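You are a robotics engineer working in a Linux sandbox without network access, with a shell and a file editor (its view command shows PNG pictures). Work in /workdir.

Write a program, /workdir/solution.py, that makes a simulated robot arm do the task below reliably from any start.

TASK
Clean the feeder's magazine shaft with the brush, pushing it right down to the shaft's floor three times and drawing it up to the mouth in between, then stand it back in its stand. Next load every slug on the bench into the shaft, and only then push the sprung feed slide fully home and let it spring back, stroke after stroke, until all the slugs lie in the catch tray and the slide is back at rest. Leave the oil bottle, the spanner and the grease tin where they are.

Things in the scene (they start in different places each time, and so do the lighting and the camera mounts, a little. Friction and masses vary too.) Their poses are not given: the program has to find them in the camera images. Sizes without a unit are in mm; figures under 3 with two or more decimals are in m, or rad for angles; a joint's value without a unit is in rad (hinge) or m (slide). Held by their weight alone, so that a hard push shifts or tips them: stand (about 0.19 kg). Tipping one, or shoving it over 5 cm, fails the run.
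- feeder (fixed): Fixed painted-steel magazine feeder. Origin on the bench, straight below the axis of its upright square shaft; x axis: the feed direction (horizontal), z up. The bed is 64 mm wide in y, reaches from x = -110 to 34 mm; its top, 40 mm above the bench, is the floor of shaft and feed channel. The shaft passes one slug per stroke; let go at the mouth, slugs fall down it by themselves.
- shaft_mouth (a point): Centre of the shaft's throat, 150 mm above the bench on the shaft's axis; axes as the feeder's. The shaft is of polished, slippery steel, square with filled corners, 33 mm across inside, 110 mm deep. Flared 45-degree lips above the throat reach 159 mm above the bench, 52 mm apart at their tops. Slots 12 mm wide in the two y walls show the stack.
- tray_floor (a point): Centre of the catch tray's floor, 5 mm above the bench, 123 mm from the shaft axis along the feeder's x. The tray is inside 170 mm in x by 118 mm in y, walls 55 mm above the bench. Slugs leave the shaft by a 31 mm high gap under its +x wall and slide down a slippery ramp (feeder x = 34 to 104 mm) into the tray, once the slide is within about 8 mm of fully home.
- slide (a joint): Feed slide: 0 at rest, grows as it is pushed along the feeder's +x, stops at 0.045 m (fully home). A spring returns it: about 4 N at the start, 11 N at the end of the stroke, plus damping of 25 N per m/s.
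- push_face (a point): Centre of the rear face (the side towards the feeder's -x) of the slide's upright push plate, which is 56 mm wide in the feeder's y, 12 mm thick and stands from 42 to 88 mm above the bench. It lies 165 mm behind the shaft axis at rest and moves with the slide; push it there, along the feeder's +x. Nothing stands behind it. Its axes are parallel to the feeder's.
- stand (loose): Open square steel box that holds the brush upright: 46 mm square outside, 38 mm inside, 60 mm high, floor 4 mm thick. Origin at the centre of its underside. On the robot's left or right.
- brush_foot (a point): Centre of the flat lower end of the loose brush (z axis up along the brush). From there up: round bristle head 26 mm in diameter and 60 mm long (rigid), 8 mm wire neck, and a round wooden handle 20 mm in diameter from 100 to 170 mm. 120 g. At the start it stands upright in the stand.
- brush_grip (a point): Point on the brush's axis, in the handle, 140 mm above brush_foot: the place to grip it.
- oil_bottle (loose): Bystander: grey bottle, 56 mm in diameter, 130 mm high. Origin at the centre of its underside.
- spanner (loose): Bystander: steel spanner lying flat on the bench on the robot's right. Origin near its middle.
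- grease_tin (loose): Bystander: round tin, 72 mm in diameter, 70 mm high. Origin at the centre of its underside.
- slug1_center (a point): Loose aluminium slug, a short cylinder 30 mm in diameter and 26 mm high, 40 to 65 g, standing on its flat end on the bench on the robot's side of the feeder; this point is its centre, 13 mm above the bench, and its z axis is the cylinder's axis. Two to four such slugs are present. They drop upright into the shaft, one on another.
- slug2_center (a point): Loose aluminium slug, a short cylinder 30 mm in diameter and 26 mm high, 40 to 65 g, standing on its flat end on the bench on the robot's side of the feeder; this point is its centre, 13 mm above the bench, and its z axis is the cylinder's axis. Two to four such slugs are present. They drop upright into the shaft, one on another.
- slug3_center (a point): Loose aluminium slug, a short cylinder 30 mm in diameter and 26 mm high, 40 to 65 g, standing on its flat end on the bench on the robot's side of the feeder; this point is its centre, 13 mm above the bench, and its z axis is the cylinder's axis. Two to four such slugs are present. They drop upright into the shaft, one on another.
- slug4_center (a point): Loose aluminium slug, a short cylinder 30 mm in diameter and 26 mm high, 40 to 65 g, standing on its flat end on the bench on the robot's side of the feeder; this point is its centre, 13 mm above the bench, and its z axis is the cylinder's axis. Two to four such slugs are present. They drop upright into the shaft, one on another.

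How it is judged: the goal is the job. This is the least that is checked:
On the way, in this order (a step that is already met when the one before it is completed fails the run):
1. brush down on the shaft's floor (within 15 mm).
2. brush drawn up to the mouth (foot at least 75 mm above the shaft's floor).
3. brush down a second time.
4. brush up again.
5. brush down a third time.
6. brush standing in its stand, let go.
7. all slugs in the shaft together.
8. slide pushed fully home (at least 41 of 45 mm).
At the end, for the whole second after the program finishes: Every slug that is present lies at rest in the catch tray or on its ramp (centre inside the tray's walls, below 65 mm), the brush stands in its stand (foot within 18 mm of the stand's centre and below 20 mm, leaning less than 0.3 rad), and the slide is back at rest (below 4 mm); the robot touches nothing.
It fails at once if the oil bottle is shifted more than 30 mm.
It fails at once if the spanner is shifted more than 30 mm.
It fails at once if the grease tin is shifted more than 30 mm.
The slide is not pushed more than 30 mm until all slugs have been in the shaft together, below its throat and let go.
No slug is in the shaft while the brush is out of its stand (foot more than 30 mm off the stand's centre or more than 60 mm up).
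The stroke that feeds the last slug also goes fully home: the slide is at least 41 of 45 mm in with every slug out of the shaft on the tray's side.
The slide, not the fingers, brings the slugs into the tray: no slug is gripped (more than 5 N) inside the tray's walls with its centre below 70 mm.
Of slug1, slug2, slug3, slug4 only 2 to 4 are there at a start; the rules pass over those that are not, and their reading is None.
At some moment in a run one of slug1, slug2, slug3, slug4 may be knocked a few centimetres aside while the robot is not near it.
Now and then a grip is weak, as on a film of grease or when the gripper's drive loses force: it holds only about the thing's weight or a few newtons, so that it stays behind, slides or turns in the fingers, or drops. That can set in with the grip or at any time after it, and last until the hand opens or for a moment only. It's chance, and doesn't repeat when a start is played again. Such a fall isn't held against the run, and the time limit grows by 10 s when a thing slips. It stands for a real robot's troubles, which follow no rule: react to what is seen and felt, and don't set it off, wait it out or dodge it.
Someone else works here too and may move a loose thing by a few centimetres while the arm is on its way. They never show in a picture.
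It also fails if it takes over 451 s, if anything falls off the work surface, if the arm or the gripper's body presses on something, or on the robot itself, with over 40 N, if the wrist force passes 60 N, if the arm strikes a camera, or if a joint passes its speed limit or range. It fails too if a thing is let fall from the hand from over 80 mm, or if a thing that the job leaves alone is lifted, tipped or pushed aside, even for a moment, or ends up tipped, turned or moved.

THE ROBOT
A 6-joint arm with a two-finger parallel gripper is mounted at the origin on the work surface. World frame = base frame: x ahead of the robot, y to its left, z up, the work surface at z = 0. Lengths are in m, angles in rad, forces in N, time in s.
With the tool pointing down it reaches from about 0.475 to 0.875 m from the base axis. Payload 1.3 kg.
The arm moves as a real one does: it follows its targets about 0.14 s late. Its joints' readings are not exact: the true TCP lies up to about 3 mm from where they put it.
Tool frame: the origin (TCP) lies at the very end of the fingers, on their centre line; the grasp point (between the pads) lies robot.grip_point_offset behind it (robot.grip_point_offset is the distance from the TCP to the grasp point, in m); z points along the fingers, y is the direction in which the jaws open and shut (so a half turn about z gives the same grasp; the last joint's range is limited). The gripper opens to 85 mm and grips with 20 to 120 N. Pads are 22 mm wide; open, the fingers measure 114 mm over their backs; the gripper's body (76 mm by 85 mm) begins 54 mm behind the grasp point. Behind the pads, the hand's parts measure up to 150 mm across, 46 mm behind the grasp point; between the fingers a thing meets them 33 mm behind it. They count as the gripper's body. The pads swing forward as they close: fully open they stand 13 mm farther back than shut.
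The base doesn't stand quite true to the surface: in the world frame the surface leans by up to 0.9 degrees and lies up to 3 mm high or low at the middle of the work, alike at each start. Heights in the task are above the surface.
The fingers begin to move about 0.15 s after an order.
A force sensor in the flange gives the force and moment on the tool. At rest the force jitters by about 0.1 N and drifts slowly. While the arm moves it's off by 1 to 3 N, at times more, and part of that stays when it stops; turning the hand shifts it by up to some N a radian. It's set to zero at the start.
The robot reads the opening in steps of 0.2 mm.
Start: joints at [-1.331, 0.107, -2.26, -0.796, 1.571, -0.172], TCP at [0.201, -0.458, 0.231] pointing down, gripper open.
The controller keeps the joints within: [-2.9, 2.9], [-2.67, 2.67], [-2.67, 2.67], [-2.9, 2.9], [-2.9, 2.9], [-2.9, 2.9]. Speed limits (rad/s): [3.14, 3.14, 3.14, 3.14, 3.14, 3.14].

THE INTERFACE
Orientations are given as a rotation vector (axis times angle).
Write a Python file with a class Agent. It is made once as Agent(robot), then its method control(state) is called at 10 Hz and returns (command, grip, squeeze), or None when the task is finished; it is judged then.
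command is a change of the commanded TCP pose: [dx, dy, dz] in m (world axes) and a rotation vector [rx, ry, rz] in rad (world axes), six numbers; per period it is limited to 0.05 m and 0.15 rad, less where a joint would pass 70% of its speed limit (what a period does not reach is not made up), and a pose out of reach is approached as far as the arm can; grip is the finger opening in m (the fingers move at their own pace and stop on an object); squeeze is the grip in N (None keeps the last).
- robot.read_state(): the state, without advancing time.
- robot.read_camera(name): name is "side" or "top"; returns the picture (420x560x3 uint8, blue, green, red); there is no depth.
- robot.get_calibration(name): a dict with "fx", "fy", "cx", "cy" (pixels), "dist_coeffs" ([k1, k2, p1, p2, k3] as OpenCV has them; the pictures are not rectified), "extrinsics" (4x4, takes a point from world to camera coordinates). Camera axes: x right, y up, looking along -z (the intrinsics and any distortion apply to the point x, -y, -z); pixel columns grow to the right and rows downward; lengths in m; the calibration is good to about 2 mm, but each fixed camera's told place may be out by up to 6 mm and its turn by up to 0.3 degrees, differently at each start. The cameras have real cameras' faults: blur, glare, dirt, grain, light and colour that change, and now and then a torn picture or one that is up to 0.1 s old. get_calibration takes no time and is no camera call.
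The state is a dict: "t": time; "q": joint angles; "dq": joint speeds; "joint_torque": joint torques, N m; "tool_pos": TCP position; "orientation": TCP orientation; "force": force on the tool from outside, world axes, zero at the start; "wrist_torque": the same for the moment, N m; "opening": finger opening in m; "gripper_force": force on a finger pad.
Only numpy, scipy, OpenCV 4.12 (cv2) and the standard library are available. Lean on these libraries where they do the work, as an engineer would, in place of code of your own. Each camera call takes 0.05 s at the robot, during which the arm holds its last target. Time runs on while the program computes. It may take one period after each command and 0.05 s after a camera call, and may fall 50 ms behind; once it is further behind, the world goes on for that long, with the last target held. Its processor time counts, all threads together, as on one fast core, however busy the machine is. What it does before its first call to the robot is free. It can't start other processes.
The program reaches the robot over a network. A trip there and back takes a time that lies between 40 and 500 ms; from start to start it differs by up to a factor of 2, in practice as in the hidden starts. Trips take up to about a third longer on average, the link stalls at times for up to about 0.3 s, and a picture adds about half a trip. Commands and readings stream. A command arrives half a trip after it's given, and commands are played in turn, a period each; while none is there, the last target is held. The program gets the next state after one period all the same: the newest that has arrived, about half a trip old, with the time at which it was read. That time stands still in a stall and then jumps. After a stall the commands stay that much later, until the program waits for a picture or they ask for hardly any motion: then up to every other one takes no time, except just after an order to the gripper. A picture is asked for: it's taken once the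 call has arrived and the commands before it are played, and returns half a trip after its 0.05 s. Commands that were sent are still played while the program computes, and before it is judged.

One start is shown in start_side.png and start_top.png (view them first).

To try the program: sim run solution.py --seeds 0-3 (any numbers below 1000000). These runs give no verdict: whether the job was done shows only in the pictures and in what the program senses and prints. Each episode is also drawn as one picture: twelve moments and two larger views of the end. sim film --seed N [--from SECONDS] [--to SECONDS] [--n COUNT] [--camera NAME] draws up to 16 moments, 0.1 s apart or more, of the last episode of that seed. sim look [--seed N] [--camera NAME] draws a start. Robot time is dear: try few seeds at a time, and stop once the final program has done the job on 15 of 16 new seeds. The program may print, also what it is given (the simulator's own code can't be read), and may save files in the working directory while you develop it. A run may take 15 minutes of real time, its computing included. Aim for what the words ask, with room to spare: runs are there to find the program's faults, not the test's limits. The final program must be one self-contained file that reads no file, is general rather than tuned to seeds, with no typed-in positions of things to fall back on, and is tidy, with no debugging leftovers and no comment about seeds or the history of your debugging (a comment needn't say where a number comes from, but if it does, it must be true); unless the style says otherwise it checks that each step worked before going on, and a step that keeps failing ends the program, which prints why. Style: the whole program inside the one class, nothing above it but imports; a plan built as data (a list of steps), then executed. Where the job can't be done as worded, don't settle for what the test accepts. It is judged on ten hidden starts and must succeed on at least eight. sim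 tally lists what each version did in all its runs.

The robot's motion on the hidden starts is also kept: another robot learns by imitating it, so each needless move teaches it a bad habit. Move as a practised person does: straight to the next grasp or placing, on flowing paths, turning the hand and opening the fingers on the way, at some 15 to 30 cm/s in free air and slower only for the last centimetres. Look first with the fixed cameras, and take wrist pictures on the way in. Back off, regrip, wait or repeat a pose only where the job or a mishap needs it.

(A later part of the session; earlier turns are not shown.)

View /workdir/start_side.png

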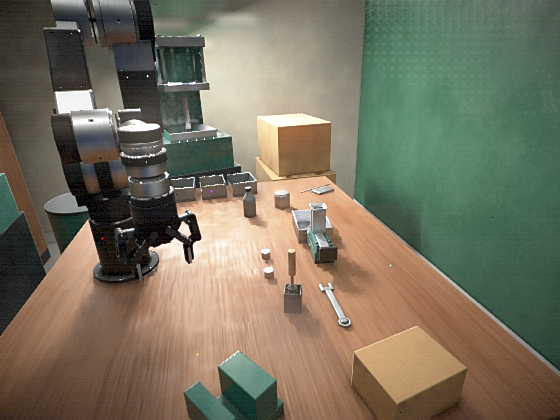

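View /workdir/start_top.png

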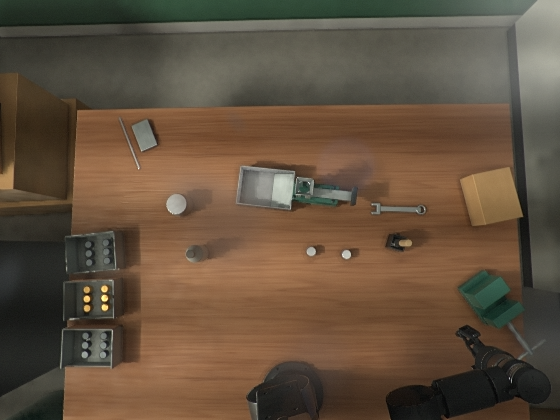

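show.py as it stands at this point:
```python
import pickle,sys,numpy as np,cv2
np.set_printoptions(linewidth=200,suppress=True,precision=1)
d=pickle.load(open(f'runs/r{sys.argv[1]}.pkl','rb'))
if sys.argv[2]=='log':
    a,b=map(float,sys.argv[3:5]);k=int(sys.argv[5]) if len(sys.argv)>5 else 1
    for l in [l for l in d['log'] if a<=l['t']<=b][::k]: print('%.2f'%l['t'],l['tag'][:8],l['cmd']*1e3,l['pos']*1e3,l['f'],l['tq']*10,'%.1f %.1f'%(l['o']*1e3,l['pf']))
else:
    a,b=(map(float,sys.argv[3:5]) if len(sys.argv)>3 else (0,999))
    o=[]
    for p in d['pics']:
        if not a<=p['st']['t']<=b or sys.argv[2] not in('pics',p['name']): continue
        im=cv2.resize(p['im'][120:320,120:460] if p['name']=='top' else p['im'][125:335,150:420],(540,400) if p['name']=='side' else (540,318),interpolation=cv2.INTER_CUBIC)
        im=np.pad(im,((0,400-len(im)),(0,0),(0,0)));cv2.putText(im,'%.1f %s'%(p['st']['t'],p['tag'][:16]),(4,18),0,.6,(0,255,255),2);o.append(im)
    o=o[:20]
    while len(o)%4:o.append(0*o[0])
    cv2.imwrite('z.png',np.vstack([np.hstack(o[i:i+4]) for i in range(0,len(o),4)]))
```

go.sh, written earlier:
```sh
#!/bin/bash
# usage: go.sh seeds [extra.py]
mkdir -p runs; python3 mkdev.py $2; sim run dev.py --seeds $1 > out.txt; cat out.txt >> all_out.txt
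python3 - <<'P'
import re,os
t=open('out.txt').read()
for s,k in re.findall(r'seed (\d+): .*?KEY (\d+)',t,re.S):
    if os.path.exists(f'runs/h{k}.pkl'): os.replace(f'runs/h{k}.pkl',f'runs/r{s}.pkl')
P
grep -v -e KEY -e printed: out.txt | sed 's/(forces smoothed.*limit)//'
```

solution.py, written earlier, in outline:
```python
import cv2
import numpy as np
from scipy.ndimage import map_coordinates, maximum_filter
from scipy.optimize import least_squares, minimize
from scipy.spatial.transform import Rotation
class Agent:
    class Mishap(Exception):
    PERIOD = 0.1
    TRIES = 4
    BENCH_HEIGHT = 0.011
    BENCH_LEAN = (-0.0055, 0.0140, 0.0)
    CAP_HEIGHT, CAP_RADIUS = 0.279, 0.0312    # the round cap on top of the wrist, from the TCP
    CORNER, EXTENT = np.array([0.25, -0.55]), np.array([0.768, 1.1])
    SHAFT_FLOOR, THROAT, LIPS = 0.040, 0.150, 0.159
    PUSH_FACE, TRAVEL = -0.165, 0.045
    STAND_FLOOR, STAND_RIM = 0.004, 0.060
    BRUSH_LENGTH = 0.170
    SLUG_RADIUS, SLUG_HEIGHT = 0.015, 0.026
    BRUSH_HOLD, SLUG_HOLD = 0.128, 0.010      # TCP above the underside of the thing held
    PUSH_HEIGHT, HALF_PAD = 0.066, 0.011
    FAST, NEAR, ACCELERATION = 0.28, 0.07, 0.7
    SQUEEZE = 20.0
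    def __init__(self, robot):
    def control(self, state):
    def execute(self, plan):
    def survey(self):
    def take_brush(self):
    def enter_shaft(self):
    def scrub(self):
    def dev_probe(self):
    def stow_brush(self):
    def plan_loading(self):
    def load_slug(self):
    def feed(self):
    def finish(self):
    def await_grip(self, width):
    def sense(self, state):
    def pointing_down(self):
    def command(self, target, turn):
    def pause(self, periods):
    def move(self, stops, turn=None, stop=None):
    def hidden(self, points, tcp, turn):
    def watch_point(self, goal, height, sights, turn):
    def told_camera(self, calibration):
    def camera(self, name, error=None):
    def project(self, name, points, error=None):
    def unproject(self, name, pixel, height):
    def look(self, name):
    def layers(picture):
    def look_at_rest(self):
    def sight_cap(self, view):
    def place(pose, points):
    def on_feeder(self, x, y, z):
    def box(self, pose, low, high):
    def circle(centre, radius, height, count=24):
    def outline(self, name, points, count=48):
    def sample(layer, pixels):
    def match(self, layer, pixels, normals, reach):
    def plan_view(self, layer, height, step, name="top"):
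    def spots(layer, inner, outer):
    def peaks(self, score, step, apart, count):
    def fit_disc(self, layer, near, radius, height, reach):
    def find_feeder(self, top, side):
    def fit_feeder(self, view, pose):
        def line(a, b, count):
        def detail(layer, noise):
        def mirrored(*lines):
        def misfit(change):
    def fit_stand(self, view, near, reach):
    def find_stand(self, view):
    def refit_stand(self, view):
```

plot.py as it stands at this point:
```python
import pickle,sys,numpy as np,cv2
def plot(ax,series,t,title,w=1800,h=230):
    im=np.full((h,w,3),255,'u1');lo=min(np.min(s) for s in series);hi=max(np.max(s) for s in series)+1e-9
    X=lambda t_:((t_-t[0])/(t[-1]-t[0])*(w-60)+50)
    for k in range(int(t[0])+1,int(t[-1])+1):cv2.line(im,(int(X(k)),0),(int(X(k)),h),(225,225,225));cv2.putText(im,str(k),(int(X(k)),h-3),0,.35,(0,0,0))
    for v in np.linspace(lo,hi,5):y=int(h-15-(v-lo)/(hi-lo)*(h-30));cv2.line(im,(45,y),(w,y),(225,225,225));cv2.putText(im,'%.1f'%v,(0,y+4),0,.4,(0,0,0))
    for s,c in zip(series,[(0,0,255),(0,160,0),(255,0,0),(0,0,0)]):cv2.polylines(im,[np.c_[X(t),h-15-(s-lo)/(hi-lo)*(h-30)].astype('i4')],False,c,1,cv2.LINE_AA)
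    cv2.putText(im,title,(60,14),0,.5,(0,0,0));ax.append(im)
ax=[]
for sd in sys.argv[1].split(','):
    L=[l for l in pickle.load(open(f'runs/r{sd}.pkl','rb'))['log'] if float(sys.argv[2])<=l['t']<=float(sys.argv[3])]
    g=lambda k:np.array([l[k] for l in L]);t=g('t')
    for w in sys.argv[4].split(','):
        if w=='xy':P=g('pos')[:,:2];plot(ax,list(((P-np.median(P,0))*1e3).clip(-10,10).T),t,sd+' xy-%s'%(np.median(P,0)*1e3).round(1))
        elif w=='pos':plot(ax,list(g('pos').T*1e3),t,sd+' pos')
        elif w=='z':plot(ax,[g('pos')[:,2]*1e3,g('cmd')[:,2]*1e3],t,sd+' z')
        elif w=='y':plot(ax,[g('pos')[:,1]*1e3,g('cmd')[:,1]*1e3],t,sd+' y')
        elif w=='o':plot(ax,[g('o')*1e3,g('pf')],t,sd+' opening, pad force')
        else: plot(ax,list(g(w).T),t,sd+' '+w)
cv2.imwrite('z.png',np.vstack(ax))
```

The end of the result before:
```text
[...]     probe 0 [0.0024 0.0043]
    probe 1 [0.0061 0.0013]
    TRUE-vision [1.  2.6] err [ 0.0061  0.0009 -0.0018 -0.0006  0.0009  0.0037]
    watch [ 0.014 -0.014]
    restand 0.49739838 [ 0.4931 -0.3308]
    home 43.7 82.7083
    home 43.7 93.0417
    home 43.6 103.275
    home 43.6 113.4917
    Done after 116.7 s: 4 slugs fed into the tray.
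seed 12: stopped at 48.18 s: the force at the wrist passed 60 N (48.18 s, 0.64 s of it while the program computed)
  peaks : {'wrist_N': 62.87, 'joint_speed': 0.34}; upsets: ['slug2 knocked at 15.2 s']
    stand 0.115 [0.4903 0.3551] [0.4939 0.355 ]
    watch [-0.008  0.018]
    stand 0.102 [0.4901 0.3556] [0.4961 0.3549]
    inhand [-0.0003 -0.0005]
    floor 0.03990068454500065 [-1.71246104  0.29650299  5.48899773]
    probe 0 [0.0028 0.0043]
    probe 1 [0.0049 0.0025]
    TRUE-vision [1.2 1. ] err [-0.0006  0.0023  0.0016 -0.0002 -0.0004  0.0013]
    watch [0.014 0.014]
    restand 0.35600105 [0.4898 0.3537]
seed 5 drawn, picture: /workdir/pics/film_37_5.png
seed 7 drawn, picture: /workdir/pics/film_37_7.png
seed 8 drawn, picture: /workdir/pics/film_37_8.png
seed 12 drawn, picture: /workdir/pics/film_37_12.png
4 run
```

```bash
cd /workdir; python3 show.py 12 log 44 49 2; python3 show.py 8 log 39 47 3; python3 - <<'E'
import pickle,numpy as np,cv2
from solution import Agent
class R:
    def __init__(s,c):s.c=c
    def get_calibration(s,n):return s.c[n]
o=[]
for sd in (7,8):
    d=pickle.load(open(f'runs/r{sd}.pkl','rb'));a=Agent(R(d['cal']));row=[]
    for p in d['pics']:
        if p['name']!='top' or p['feeder'] is None: continue
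        a.sense(p['st']);a.errors=p['errors'];a.feeder=p['feeder']
        if not(p['tag'][:4] in('feed','fini') or (p['tag'][:4]=='load' and a.position[2]<.05)):continue
        c=a.project('top',a.on_feeder(.08,0,.05)).astype(int)
        im=cv2.resize(p['im'][c[1]-28:c[1]+25,c[0]-50:c[0]+45],None,fx=6.6,fy=6.6,interpolation=cv2.INTER_CUBIC);cv2.putText(im,'%d %.0f %s'%(sd,a.time,p['tag']),(4,18),0,.6,(0,255,255),2);row.append(im)
    o+=row[:9]
cv2.imwrite('z.png',np.vstack([np.hstack(o[i:i+3]) for i in range(0,18,3)]))
d=pickle.load(open(f'runs/r12.pkl','rb'))
for p in d['pics']:print(p['st']['t'],np.round(p['slugs'],3).tolist())
E
```

View /workdir/z.png

View /workdir/pics/film_37_12.png

```text
44.08 load a s [639.8  47.6 164. ] [638.7  48.4 174.6] [-0.8  1.3 -0.6] [-0.3 -0.3  0.2] 29.1 21.4
44.27 load a s [639.8  47.6 164. ] [639.6  48.  167.6] [-0.5  0.7  0.1] [-0.4 -0.5  0.3] 29.1 21.4
45.38 load a s [638.1  46.3 166.2] [639.7  47.7 163.9] [-0.4  1.1  0. ] [-0.2 -0.5  0.2] 56.1 0.0
45.58 load a s [624.2  35.6 183.3] [639.7  47.7 163.9] [-0.3  1.   0.3] [-0.4 -0.3  0.3] 56.1 0.0
45.79 load a s [605.4  21.  183.2] [638.9  47.4 163.4] [-0.1  1.5 -0.1] [-0.2 -0.4  0.3] 56.1 0.0
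39.03 load a s [ 492.3 -327.2  200.1] [ 493.1 -330.7  133.4] [-1.   1.5  0.3] [ 0.2 -0.2  0.3] 56.1 0.0
39.33 load a s [ 481.  -273.   203.8] [ 491.3 -329.3  144.4] [-1.1  2.4 -0.8] [ 0.  -0.1  0.4] 56.1 0.0
39.63 load a s [ 467.2 -207.2  158.6] [ 491.9 -327.1  198.9] [-2.2 -0.3  0.3] [-0.3  0.1  0.4] 56.1 0.0
39.80 load a s [ 459.6 -171.3   87.8] [ 487.7 -305.7  208.4] [-2.6  0.7  0.7] [-0.4 -0.3  0.3] 56.1 0.0
40.23 load a s [ 456.8 -157.6   60. ] [ 471.2 -226.1  181.9] [-1.4  0.3  0.8] [-0.1  0.2  0.3] 56.1 0.0
41.28 load a s [ 456.8 -157.6   39.6] [ 457.6 -158.2   61. ] [-1.5  1.5 -0.2] [ 0.2 -0.   0.3] 56.1 0.0
41.58 load a s [ 456.8 -157.6   13. ] [ 457.1 -157.7   59.9] [-1.1  1.4  0.2] [ 0.2 -0.1  0.3] 56.1 0.0
41.88 load a s [ 456.8 -157.6   10. ] [ 456.2 -156.9   40.4] [-2.1  0.7  0.6] [ 0.3 -0.1  0.4] 56.1 0.0
42.18 load a s [ 456.8 -157.6   10. ] [ 455.6 -156.3   13.4] [-2.4  2.1 -0.1] [ 0.3 -0.1  0.4] 56.1 0.0
43.12 load a s [ 456.8 -157.5   40.6] [ 456.9 -157.4   10. ] [-1.1  1.7  1.3] [ 1.  -0.3  0.3] 28.9 20.7
43.42 load a s [ 476.9 -134.5  110.4] [ 456.7 -157.5   10.4] [-1.9  1.4 -1.2] [0.2 0.2 0.3] 28.9 20.6
43.70 load a s [521.6 -83.5 157.8] [ 456.  -157.4   35.3] [-1.7  2.2 -1.4] [-0.1  0.1  0.3] 28.9 20.6
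44.01 load a s [567.2 -31.5 203.1] [ 474.5 -137.6  105.6] [-2.3  2.3 -0.5] [-0.3  0.3  0.4] 28.9 20.6
44.32 load a s [619.4  28.1 208.3] [517.8 -86.3 154.8] [-1.3  1.7 -0.7] [ 0.2 -0.2  0.3] 28.9 20.6
44.61 load a s [640.8  52.5 192. ] [562.1 -35.9 198.3] [0.6 1.9 1.3] [-0.   0.1  0.3] 28.9 20.6
44.90 load a s [640.8  52.5 170.7] [611.7  20.9 208.4] [-2.7  3.3  0.2] [ 0.5 -0.5  0.3] 28.9 20.6
45.21 load a s [640.8  52.5 164. ] [637.6  50.9 192.4] [-1.   2.3  0.2] [ 0.5 -0.5  0.3] 28.9 20.6
45.50 load a s [640.8  52.5 164. ] [640.1  51.8 171.2] [-1.7  1.6 -0.6] [ 0.3 -0.1  0.4] 28.9 20.6
0.4333 []
0.8667 []
5.7583 [[0.472, 0.066], [0.44, 0.182], [0.47, -0.169], [0.471, -0.033]]
7.6 [[0.472, 0.066], [0.44, 0.182], [0.47, -0.169], [0.471, -0.033]]
10.55 [[0.472, 0.066], [0.44, 0.182], [0.47, -0.169], [0.471, -0.033]]
10.9917 [[0.472, 0.066], [0.44, 0.182], [0.47, -0.169], [0.471, -0.033]]
35.0583 [[0.472, 0.066], [0.44, 0.182], [0.47, -0.169], [0.471, -0.033]]
37.9833 [[0.472, 0.066], [0.44, 0.182], [0.47, -0.169], [0.471, -0.033]]
40.1167 [[0.474, 0.065], [0.473, -0.17], [0.442, 0.181], [0.547, -0.024]]
41.775 [[0.474, 0.065], [0.473, -0.17], [0.442, 0.181], [0.547, -0.024]]
44.9417 [[0.474, 0.065], [0.473, -0.17], [0.547, -0.024]]
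45.3833 [[0.474, 0.065], [0.473, -0.17], [0.547, -0.024]]
```

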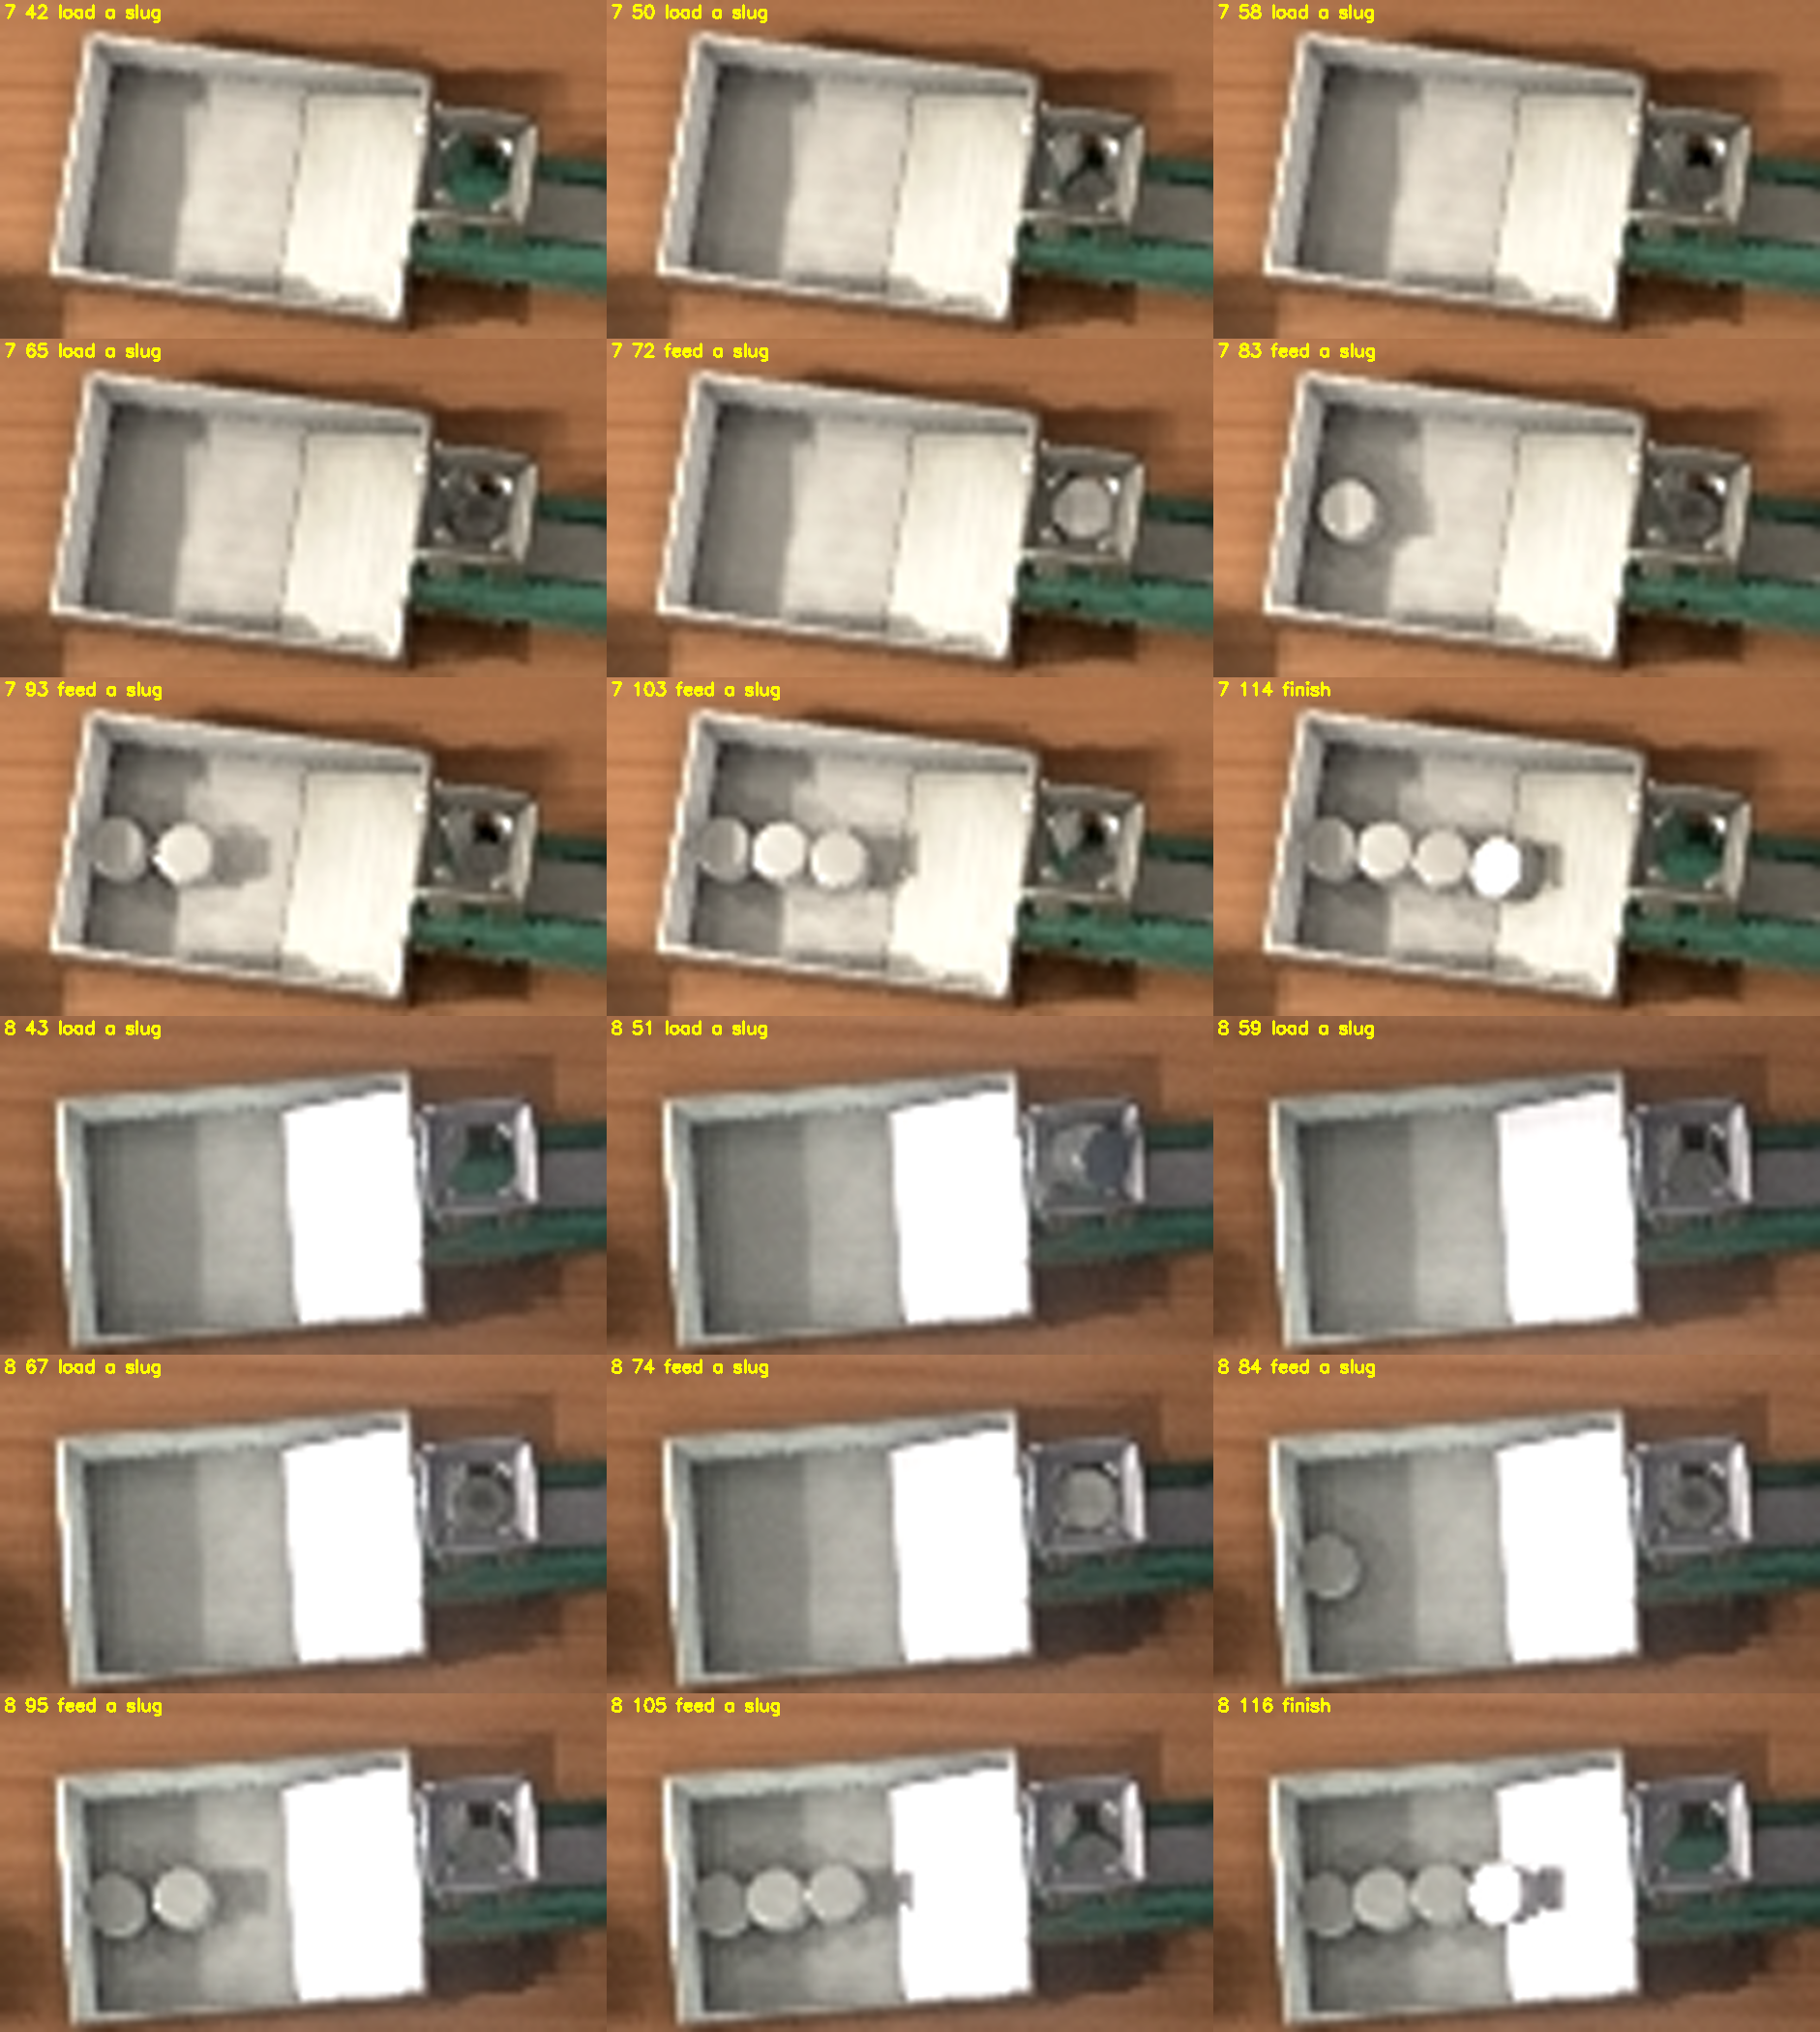

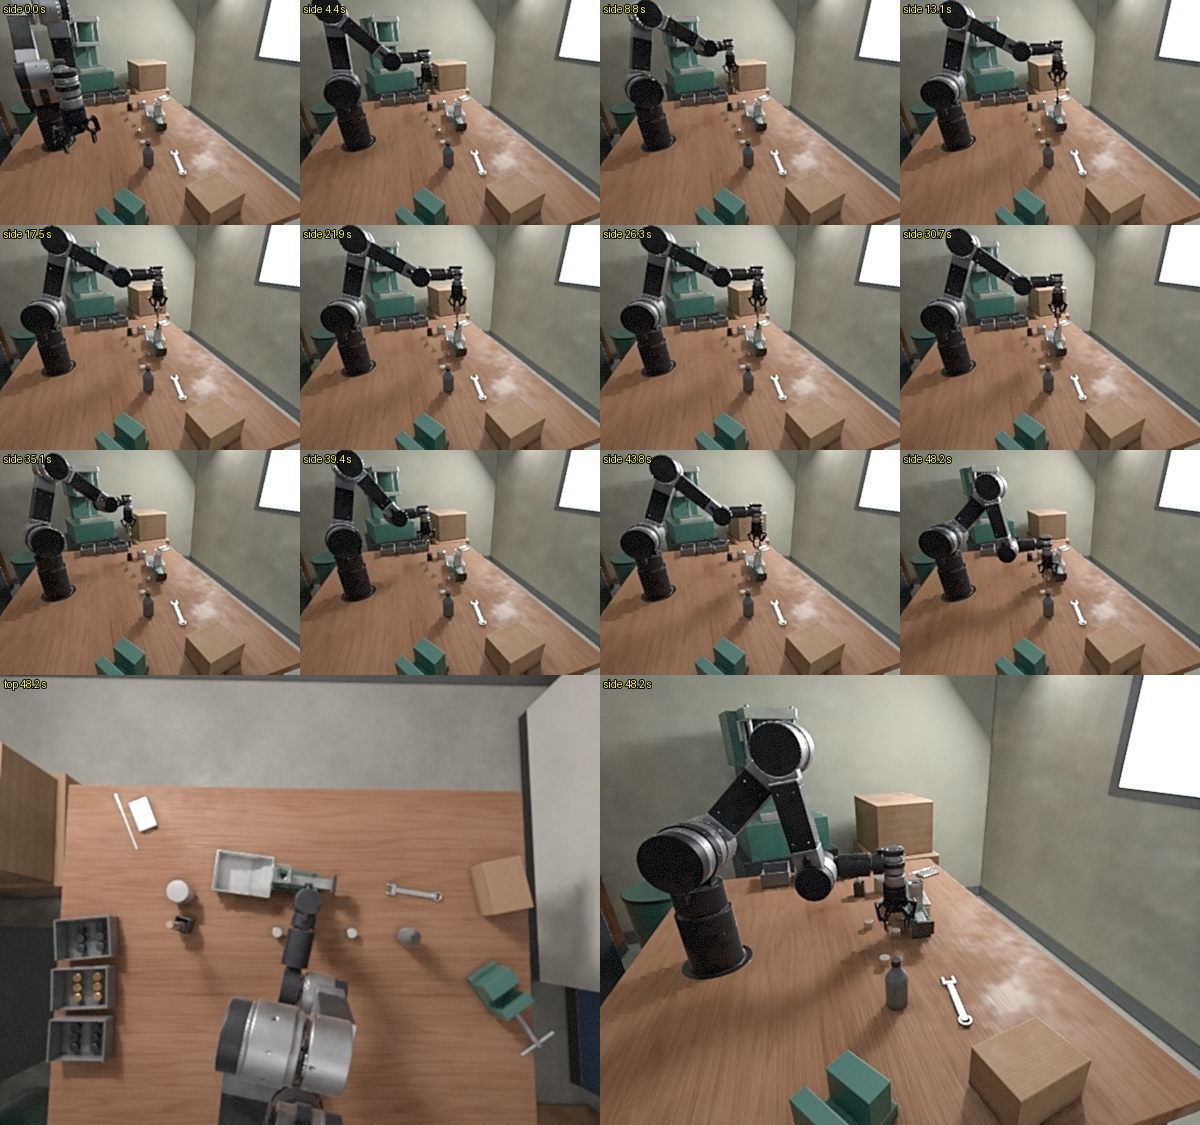

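```bash
cd /workdir; cat > x_drop.py <<'E'
class Agent(Logged):
    def execute(s,plan):
        return super().execute([plan[0],('pre',s.pre),plan[-1]])
    def pre(s):
        yield from s.move([((.42,-.25,.24),.28,.1),((.5,-.12,.24),.28,.1),(s.on_feeder(0,0,.3),.28,0)],s.pointing_down())
        yield from s.look_at_rest()
        yield from s.move([(s.on_feeder(0,0,.2),.28,0)]);yield from s.look_at_rest()
        s.sight_cap=lambda v:None
        n=len(s.slugs);s.true=s.feeder+[.0011,0,0]
        off={0:(2,2),1:(-3,3),2:(4,0),3:(0,-4)}[[ (0.653,-.022),(.634,-.029),(.652,-.008),(.650,.035)].index(min([(0.653,-.022),(.634,-.029),(.652,-.008),(.650,.035)],key=lambda c:np.hypot(*(s.f00[:2]-c))))]
        print('offset',off);s.feeder=s.true+np.r_[off,0]/1e3
        yield from s.move([((.6,.36,.25),.28,0)]);top=yield from s.look_at_rest();s.slugs=s.find_slugs(top);print(len(s.slugs),n)
        yield from s.move([((.5,.2,.25),.28,0)])
    def survey(s):
        yield from super().survey();s.f00=s.feeder.copy()
    def feed(s):
        s.feeder=s.true
        rest = s.PUSH_FACE - s.HALF_PAD;z = s.PUSH_HEIGHT
        if s.home is None:
            s.home=1
            yield from s.move([(s.on_feeder(-0.03, 0, 0.20), s.FAST, 0.03)])
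            s.grip = 0.0
            yield from s.move([(s.on_feeder(rest - 0.02, 0, 0.17), s.FAST, 0.06), (s.on_feeder(rest - 0.01, 0, z), 0.15, 0)])
        yield from s.look_at_rest()
        f0=s.force;along = s.on_feeder(1, 0, 0) - s.on_feeder(0, 0, 0)
        j=yield from s.move([(s.on_feeder(rest -.002, 0, z), 0.05, 0),(s.on_feeder(rest + 0.012, 0, z), 0.007, 0)],stop=lambda: (f0 - s.force) @ along > 14)
        if not j: yield from s.move([(s.on_feeder(rest + 0.040, 0, z), 0.07, 0),(s.on_feeder(rest + 0.048, 0, z), 0.03, 0)])
        yield from s.pause(6)
        print('home %.1f'%(1e3*((s.position - s.on_feeder(0, 0, 0)) @ along-rest)),s.time,j,(f0 - s.force) @ along)
        yield from s.move([(s.on_feeder(rest - 0.006, 0, z), 0.09, 0)])
E
./go.sh 0,3,14,15 x_drop.py
cat > mouth.py <<'E'
import pickle,numpy as np,cv2,sys
from solution import Agent
class R:
    def __init__(s,c):s.c=c
    def get_calibration(s,n):return s.c[n]
rows=[]
for sd in sys.argv[1].split(','):
    d=pickle.load(open(f'runs/r{sd}.pkl','rb'));a=Agent(R(d['cal']));row=[]
    for p in d['pics']:
        if p['name']!='top' or p['feeder'] is None: continue
        a.sense(p['st']);a.errors=p['errors'];a.feeder=p['feeder']
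        if a.hidden(a.on_feeder(0,0,.15),a.position,a.turn).any() or p['tag'][:4] in('take','stan','pre'):continue
        c=a.project('top',a.on_feeder(0,0,.15)).astype(int)
        im=cv2.resize(p['im'][c[1]-13:c[1]+14,c[0]-13:c[0]+14],None,fx=6,fy=6,interpolation=cv2.INTER_CUBIC);cv2.putText(im,'%s %.0f %s'%(sd,a.time,p['tag'][:4]),(4,12),0,.45,(0,255,255),1);row.append(im)
    if not row: continue
    rows.append(np.hstack((row+[0*row[0]]*12)[:12]))
cv2.imwrite('z.png',np.vstack(rows))
E
python3 mouth.py 0,3,14,15
```

View /workdir/z.png

```text
seed 0: ran (69.7 s, 0.58 s of it while the program computed)
  peaks : {'wrist_N': 11.77, 'joint_speed': 0.42}; upsets: ['slug1 knocked at 65.1 s']
    stand 0.117 [0.4779 0.3553] [0.4761 0.3591]
    offset (2, 2)
    4 4
    home 43.3 49.125 False 11.061526838496157
    home 42.9 54.4 False 11.798347383665096
    home 42.9 59.7 False 11.470892460930084
    home 42.9 64.9833 False 11.652886343091886
    Done after 68.2 s: 4 slugs fed into the tray.
seed 3: ran (67.08 s, 0.53 s of it while the program computed)
  peaks : {'wrist_N': 14.31, 'joint_speed': 0.36}; upsets: ['slug1 was moved 25 mm at 3.0 s', 'slug4 knocked at 34.4 s']
    stand 0.212 [0.4852 0.3015] [0.4851 0.3046]
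    offset (-3, 3)
    4 4
    home 44.0 46.8333 False 11.266910914850842
    home 43.6 52.075 False 12.401746526089925
    home 43.5 57.3167 False 11.348536671972733
    home 43.4 62.5583 False 11.863851890381373
    Done after 65.6 s: 4 slugs fed into the tray.
seed 14: ran (73.23 s, 0.49 s of it while the program computed)
  peaks : {'wrist_N': 18.99, 'joint_speed': 0.4}; upsets: ['slug4 knocked at 52.1 s']
    stand 0.137 [ 0.4754 -0.322 ] [ 0.4778 -0.3211]
    offset (4, 0)
    4 4
    home 43.8 51.8667 False 13.94576058896124
    home 43.5 57.3333 False 12.124618208270089
    home 43.4 62.775 False 12.302418785175744
    home 43.0 68.2167 False 11.600030036151042
    Done after 71.7 s: 4 slugs fed into the tray.
seed 15: ran (67.26 s, 0.51 s of it while the program computed)
  peaks : {'wrist_N': 14.57, 'joint_speed': 0.36}; upsets: ['slug3 knocked at 34.1 s']
    stand 0.122 [ 0.4751 -0.3482] [ 0.477  -0.3478]
    offset (0, -4)
    4 4
    home 42.3 47.0833 False 14.383334337595352
    home 42.3 52.3083 False 13.37324350115945
    home 42.3 57.5083 False 13.61516119380081
    home 42.3 62.7583 False 14.270341659242211
    Done after 65.8 s: 4 slugs fed into the tray.
seed 0 drawn, picture: /workdir/pics/film_41_0.png
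seed 3 drawn, picture: /workdir/pics/film_41_3.png
seed 14 drawn, picture: /workdir/pics/film_41_14.png
seed 15 drawn, picture: /workdir/pics/film_41_15.png
4 run
```

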